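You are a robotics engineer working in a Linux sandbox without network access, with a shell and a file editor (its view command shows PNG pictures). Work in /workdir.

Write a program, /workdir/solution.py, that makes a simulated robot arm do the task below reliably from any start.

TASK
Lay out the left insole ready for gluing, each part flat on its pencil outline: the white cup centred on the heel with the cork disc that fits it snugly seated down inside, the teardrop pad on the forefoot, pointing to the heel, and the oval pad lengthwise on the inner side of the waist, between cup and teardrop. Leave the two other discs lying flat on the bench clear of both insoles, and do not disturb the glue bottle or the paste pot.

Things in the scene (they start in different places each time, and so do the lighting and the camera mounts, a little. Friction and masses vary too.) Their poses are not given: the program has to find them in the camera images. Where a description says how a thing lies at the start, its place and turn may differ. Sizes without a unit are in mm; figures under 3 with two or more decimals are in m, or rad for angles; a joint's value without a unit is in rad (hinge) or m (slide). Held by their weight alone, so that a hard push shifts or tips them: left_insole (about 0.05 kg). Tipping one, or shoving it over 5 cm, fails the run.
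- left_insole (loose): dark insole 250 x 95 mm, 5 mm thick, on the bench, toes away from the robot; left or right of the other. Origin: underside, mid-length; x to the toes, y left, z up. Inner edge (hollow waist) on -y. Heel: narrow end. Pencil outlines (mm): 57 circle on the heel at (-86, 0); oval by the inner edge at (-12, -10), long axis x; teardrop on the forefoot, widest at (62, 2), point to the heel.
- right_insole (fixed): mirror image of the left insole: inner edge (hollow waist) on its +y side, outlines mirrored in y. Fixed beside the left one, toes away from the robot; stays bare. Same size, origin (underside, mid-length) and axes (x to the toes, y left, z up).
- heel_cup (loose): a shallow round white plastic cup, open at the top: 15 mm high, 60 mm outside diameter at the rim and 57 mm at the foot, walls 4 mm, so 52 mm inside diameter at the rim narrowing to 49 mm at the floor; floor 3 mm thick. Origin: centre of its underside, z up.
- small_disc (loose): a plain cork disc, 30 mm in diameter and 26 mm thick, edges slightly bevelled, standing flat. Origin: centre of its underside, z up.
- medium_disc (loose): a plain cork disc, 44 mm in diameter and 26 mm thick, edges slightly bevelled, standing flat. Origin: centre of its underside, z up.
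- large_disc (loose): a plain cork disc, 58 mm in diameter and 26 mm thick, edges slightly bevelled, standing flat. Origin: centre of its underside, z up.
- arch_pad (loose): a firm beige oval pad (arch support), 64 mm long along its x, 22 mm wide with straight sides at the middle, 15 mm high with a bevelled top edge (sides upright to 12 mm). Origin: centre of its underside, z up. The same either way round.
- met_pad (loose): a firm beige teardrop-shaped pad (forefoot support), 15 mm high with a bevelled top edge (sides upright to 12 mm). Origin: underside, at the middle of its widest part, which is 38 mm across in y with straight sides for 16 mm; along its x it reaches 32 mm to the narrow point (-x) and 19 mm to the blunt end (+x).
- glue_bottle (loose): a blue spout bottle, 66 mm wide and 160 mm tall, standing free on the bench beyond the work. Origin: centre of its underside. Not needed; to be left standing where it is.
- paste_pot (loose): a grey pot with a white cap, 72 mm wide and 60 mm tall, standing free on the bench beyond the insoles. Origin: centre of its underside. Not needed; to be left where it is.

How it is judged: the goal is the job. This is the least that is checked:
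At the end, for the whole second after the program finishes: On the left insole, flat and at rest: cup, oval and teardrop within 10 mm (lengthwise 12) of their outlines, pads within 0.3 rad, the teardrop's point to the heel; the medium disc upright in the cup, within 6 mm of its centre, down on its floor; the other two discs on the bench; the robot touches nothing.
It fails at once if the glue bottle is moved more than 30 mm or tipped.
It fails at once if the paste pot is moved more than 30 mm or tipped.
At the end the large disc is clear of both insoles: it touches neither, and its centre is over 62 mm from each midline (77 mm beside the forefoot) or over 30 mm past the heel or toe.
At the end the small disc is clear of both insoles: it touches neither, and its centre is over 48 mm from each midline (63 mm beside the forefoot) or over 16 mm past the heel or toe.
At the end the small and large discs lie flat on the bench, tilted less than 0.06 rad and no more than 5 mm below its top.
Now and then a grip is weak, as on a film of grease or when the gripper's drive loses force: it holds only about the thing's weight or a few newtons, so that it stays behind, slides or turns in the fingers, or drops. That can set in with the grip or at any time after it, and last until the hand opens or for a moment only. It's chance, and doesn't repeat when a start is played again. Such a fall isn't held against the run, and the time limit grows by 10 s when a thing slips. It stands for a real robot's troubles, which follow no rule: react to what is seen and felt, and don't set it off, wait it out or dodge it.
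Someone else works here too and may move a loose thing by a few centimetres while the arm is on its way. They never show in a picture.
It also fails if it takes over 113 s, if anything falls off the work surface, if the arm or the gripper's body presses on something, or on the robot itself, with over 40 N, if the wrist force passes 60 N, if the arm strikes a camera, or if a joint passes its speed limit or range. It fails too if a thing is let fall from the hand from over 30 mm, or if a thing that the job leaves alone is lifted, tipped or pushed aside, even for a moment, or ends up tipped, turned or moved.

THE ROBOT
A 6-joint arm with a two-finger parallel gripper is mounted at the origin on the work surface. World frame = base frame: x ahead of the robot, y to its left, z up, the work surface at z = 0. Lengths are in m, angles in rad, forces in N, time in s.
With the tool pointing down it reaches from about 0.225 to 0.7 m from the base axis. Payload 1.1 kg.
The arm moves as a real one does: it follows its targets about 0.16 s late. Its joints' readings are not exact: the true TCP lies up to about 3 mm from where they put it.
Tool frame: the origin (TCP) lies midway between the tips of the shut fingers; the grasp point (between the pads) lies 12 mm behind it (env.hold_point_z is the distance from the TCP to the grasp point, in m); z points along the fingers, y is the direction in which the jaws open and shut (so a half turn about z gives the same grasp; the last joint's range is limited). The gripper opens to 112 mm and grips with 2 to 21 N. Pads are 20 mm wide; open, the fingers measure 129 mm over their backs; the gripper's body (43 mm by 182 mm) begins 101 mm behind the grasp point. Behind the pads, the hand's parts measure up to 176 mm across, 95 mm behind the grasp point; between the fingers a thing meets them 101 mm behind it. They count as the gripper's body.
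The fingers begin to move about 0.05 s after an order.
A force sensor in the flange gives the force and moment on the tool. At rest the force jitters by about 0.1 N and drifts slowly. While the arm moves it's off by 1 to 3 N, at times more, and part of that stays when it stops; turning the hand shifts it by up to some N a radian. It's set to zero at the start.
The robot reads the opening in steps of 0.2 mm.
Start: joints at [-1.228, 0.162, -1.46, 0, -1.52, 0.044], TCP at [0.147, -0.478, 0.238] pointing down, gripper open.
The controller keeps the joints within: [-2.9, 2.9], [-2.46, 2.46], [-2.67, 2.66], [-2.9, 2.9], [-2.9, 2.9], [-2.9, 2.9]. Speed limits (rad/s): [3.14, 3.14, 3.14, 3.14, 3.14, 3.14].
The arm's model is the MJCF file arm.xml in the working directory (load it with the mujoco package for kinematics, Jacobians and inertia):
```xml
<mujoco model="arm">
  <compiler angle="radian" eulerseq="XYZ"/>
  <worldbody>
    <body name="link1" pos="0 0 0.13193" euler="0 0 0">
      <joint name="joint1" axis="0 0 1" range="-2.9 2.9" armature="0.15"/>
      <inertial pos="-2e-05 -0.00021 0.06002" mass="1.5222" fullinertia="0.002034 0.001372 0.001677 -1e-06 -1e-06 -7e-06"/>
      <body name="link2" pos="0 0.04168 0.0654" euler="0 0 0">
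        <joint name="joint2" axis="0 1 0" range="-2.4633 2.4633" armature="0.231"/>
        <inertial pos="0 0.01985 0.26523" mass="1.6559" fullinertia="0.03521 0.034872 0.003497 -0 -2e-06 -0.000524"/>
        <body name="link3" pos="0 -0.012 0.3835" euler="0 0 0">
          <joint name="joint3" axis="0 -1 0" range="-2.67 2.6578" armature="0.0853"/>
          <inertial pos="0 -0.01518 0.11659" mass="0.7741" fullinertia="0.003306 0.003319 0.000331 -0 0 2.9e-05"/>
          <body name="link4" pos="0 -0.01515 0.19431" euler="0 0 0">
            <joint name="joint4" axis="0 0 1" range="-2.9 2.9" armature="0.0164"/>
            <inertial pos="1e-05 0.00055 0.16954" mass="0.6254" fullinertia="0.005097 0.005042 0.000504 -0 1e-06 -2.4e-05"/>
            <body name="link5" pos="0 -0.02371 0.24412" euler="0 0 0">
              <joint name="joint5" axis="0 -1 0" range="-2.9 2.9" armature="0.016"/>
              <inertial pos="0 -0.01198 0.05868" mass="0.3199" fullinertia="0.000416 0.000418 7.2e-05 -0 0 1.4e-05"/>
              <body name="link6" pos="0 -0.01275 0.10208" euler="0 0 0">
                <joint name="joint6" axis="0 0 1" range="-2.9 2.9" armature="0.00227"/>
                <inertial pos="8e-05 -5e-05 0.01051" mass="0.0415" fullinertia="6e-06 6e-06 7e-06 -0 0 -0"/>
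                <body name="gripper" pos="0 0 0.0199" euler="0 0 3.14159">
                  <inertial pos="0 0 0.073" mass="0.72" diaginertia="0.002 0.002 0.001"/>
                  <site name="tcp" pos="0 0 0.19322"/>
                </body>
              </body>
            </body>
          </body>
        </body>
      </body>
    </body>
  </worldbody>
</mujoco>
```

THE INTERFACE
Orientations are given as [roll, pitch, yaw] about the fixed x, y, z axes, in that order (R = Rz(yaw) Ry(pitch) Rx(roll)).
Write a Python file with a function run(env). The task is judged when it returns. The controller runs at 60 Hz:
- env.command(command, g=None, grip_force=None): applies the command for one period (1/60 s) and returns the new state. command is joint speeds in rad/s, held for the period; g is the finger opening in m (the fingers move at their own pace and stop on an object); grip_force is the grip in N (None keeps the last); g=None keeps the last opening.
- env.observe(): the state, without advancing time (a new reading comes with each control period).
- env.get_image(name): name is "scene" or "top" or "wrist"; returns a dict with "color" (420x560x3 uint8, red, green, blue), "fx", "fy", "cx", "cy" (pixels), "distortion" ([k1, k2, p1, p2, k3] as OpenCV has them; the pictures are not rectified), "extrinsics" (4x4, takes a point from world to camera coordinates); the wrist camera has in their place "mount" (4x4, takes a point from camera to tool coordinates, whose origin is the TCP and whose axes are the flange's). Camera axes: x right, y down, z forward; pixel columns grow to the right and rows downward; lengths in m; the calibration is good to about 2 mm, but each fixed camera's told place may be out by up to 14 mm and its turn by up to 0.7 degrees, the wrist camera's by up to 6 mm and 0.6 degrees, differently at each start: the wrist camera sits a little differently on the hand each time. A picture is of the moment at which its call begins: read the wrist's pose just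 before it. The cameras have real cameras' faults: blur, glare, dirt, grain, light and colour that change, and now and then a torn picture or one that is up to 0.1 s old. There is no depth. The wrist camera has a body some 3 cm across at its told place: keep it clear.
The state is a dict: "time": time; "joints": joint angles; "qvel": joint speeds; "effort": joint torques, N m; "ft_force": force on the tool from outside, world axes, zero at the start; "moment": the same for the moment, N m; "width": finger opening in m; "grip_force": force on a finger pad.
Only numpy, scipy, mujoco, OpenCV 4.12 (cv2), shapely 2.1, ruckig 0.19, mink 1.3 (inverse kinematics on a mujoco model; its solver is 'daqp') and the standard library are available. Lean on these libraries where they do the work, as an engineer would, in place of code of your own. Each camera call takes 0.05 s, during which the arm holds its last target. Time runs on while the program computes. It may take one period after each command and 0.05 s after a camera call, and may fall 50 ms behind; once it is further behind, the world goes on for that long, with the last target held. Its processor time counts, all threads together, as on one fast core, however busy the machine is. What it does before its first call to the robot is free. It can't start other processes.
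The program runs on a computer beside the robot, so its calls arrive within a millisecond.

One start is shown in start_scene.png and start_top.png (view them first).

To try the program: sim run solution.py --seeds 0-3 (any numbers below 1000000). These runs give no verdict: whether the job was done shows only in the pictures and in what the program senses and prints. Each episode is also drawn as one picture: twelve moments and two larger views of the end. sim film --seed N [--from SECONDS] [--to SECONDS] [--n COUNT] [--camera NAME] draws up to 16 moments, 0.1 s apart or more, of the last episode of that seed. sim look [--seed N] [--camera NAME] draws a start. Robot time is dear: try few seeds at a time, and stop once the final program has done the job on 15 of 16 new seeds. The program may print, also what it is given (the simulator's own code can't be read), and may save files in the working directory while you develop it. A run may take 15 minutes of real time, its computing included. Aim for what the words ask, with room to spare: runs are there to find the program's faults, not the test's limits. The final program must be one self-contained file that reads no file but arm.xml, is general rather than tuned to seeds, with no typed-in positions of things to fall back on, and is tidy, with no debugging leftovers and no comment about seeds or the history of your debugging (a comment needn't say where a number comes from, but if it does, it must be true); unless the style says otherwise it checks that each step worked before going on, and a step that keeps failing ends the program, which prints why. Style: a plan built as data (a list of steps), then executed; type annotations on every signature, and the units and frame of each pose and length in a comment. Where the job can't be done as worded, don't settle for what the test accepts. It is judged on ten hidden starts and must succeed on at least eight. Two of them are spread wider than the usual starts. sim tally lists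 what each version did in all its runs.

```bash
cd /workdir; ls -la; sim --help; sim run --help; sim look --help; nproc
```

View /workdir/start_scene.png

View /workdir/start_top.png

```text
total 600
drwxr-xr-x  3 agent agent   4096 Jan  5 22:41 .
drwxr-xr-x 23 root  root    4096 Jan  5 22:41 ..
-rw-r--r--  1 agent agent   2055 Jan  1  1970 arm.xml
drwxr-xr-x  2 agent agent   4096 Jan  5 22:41 pics
-rw-r--r--  1 agent agent 318530 Jan  1  1970 start_scene.png
-rw-r--r--  1 agent agent 278033 Jan  1  1970 start_top.png
usage: sim [-h] {run,look,film,tally} ...

positional arguments:
  {run,look,film,tally}

options:
  -h, --help            show this help message and exit
usage: sim run [-h] [--seeds SEEDS] [--film] program

positional arguments:
  program

options:
  -h, --help     show this help message and exit
  --seeds SEEDS
  --film
usage: sim look [-h] [--seed SEED] [--camera CAMERA]

options:
  -h, --help       show this help message and exit
  --seed SEED
  --camera CAMERA
4
```

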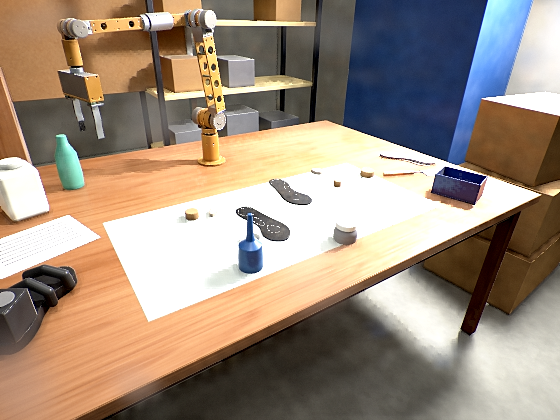

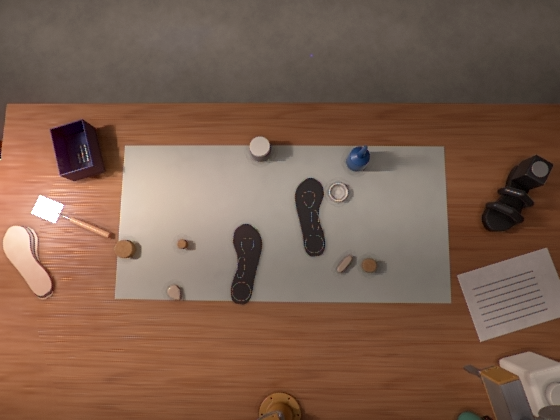

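```bash
cd /workdir; ls pics; for s in 1 2 3 4 5 6 7 8; do sim look --seed $s --camera top; done; sim look --seed 1 --camera wrist; ls pics; sim tally; python -c "import cv2,mink,ruckig;print(1)"
```

```text
picture: /workdir/pics/look_1.png
picture: /workdir/pics/look_2.png
picture: /workdir/pics/look_3.png
picture: /workdir/pics/look_4.png
picture: /workdir/pics/look_5.png
picture: /workdir/pics/look_6.png
picture: /workdir/pics/look_7.png
picture: /workdir/pics/look_8.png
picture: /workdir/pics/look_9.png
look_1.png
look_2.png
look_3.png
look_4.png
look_5.png
look_6.png
look_7.png
look_8.png
look_9.png
no runs yet
1
```

```bash
cd /workdir; python -c "
import cv2,numpy as np
I=[cv2.imread(f'pics/look_{i}.png') for i in range(1,10)]
print([i.shape for i in I])
I=[cv2.resize(i,(560,420)) for i in I]
cv2.imwrite('m.png',np.vstack([np.hstack(I[k:k+3]) for k in (0,3,6)]))"
```

View /workdir/m.png

```text
[(420, 560, 3), (420, 560, 3), (420, 560, 3), (420, 560, 3), (420, 560, 3), (420, 560, 3), (420, 560, 3), (420, 560, 3), (420, 560, 3)]
```

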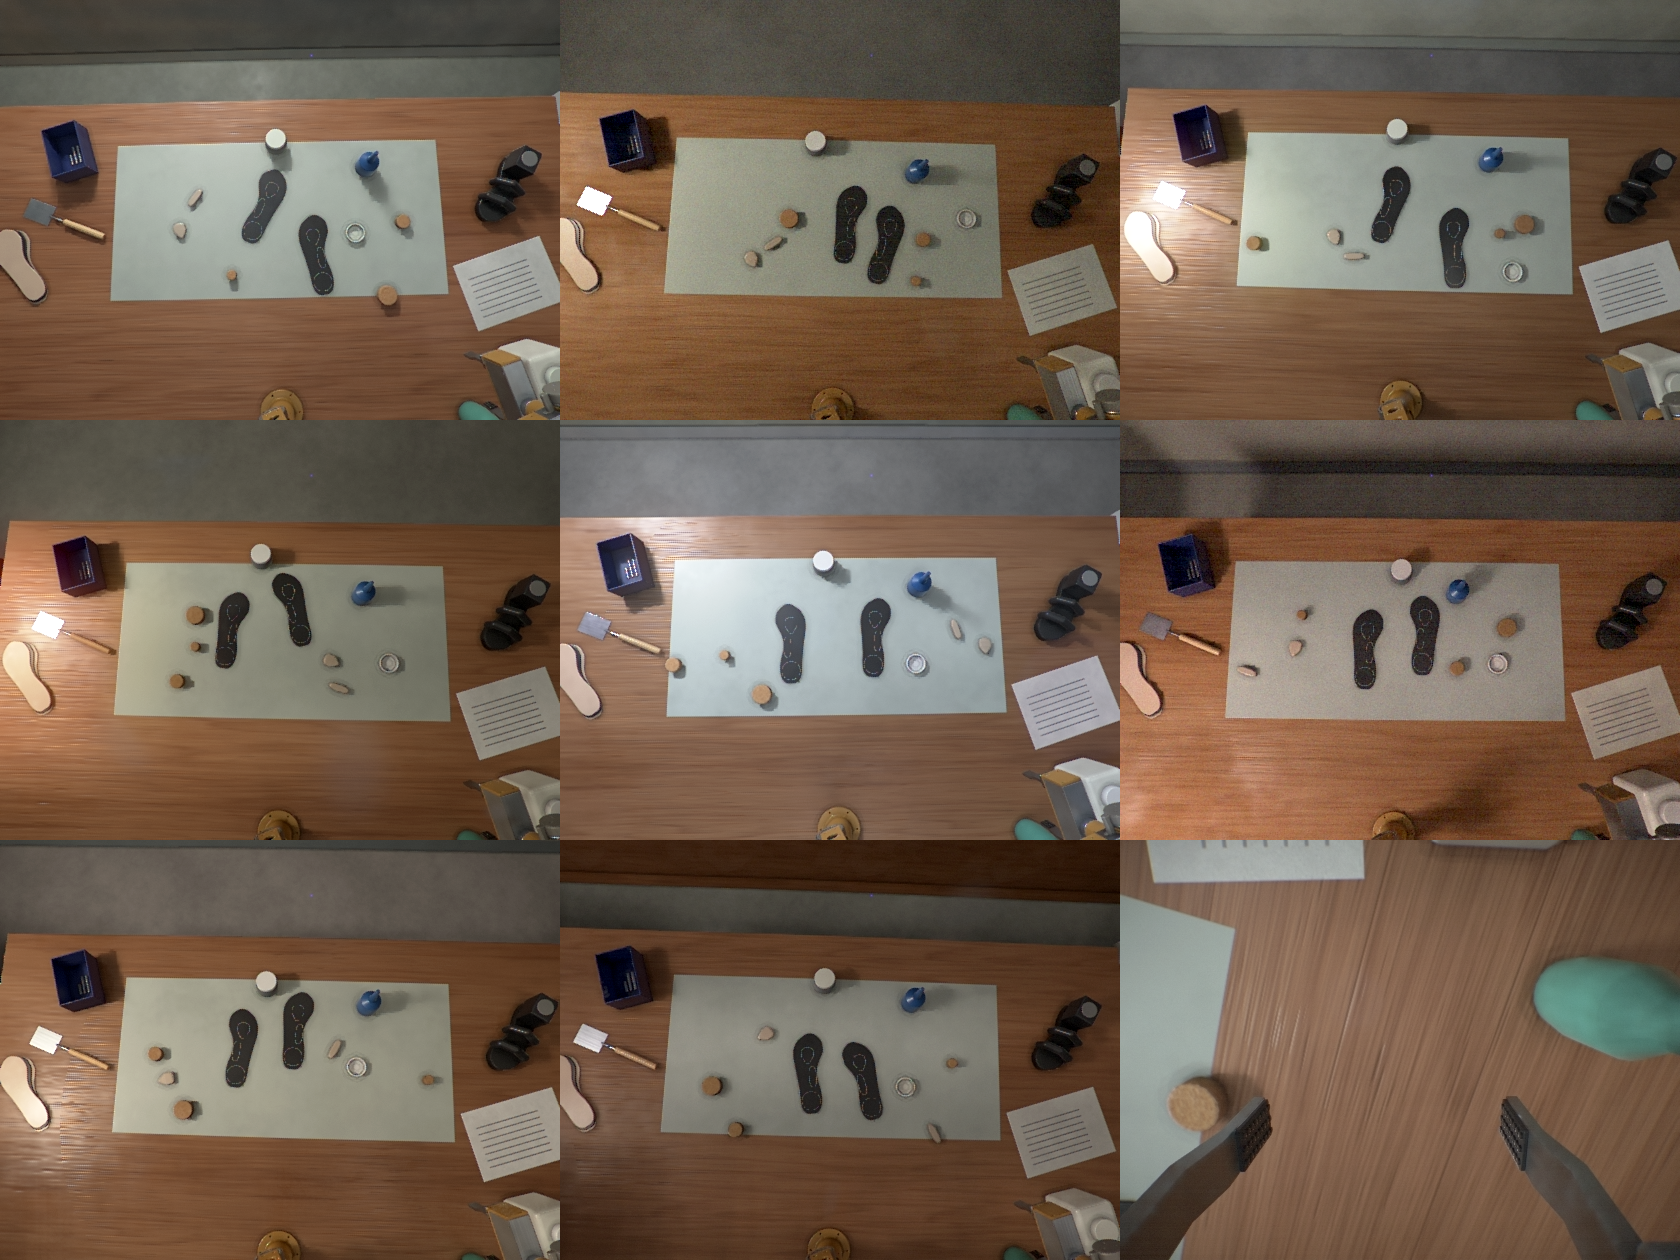

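```bash
cd /workdir; cat > probe.py <<'E'
import numpy as np
np.set_printoptions(precision=4,suppress=True)
def run(env):
    print(env.observe(), env.hold_point_z, [a for a in dir(env) if a[0]!='_'])
    for n in ('top','scene','wrist'):
        d=env.get_image(n); print(n,{k:v for k,v in d.items() if k!='color'})
    for i in range(90):
        s=env.command(np.zeros(6),g=0.0,grip_force=10)
        if i%6==0: print(s['time'],s['width'],s['grip_force'],s['ft_force'])
E
time sim run probe.py --seeds 1
```

```text
seed 1: ran (2.95 s)
  peaks (forces smoothed over 0.04 s; joint_speed as a share of its limit): {'wrist_N': 0.49, 'joint_speed': 0.01}
  printed:
    {'time': 0.0, 'joints': array([-1.2283,  0.1647, -1.4665,  0.0029, -1.5173,  0.0438]), 'qvel': array([-0.0003, -0.0092,  0.0174, -0.0041, -0.009 ,  0.0016]), 'effort': array([ 0.0409, -9.8402,  7.7083, -0.4715,  0.0129,  0.0369]), 'ft_force': array([0., 0., 0.]), 'moment': array([0.0066, 0.0044, 0.0025]), 'grip_force': 0.0, 'width': 0.11155199999999998} 0.0115 ['MotionError', 'command', 'get_image', 'hold_point_z', 'observe']
    top {'fx': 378.0991666666667, 'fy': 377.6208333333334, 'cx': 283.57166666666666, 'cy': 209.75083333333333, 'distortion': array([-0.0562,  0.0644,  0.0006,  0.0008, -0.0208]), 'extrinsics': array([[-0.0197, -0.9998, -0.009 ,  0.0108],
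           [-0.9885,  0.0208, -0.1496,  0.5872],
           [ 0.1498,  0.006 , -0.9887,  1.1079],
           [ 0.    ,  0.    ,  0.    ,  1.    ]])}
    scene {'fx': 363.1891666666667, 'fy': 363.1891666666667, 'cx': 279.5, 'cy': 209.5, 'distortion': array([-0.,  0.,  0.,  0.,  0.]), 'extrinsics': array([[ 0.5887,  0.8083,  0.0121, -0.3441],
           [ 0.3817, -0.2648, -0.8856, -0.206 ],
           [-0.7126,  0.5259, -0.4644,  1.6346],
           [ 0.    ,  0.    ,  0.    ,  1.    ]])}
    wrist {'fx': 381.815, 'fy': 381.28999999999996, 'cx': 282.7375, 'cy': 211.29375000000002, 'distortion': array([-0.0551,  0.0614, -0.0003,  0.0012, -0.0211]), 'mount': array([[ 0.0002, -0.9648, -0.263 ,  0.0772],
           [ 1.    , -0.0001,  0.0012,  0.0039],
           [-0.0012, -0.263 ,  0.9648, -0.173 ],
           [ 0.    ,  0.    ,  0.    ,  1.    ]])}
    0.1667 0.11155199999999998 0.0 [-0.0321  0.8071  0.4094]
    0.2667 0.10707 0.0 [-0.0008  0.4258 -0.1121]
    0.3667 0.094869 0.0 [ 0.3435  0.2427 -0.0507]
    0.4667 0.081672 0.0 [0.111  0.7191 0.4294]
    0.5667 0.068226 0.0 [0.3329 0.4779 0.5779]
    0.6667 0.054779999999999995 0.0 [0.0787 0.3848 0.1439]
    0.7667 0.041582999999999995 0.0 [0.2991 0.4244 0.1369]
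    0.8667 0.028137 0.0 [0.1552 0.3233 0.1918]
    0.9667 0.014691 0.0 [0.0235 0.678  0.1859]
    1.0667 0.0027389999999999997 0.0 [0.0275 0.2716 0.3383]
    1.1667 0.000498 0.0 [-0.1322  0.5539  0.3812]
    1.2667 0.000498 0.0 [0.0996 0.2455 0.9269]
    1.3667 0.000498 0.0 [-0.022   0.1955  0.8544]
    1.4667 0.000498 0.0 [0.3165 0.4519 0.6103]
    1.5667 0.000498 0.0 [0.2177 0.1842 0.3751]
seed 1 drawn, picture: /workdir/pics/film_1_1.png
1 run

real	0m4.473s
user	0m0.029s
sys	0m0.005s
```

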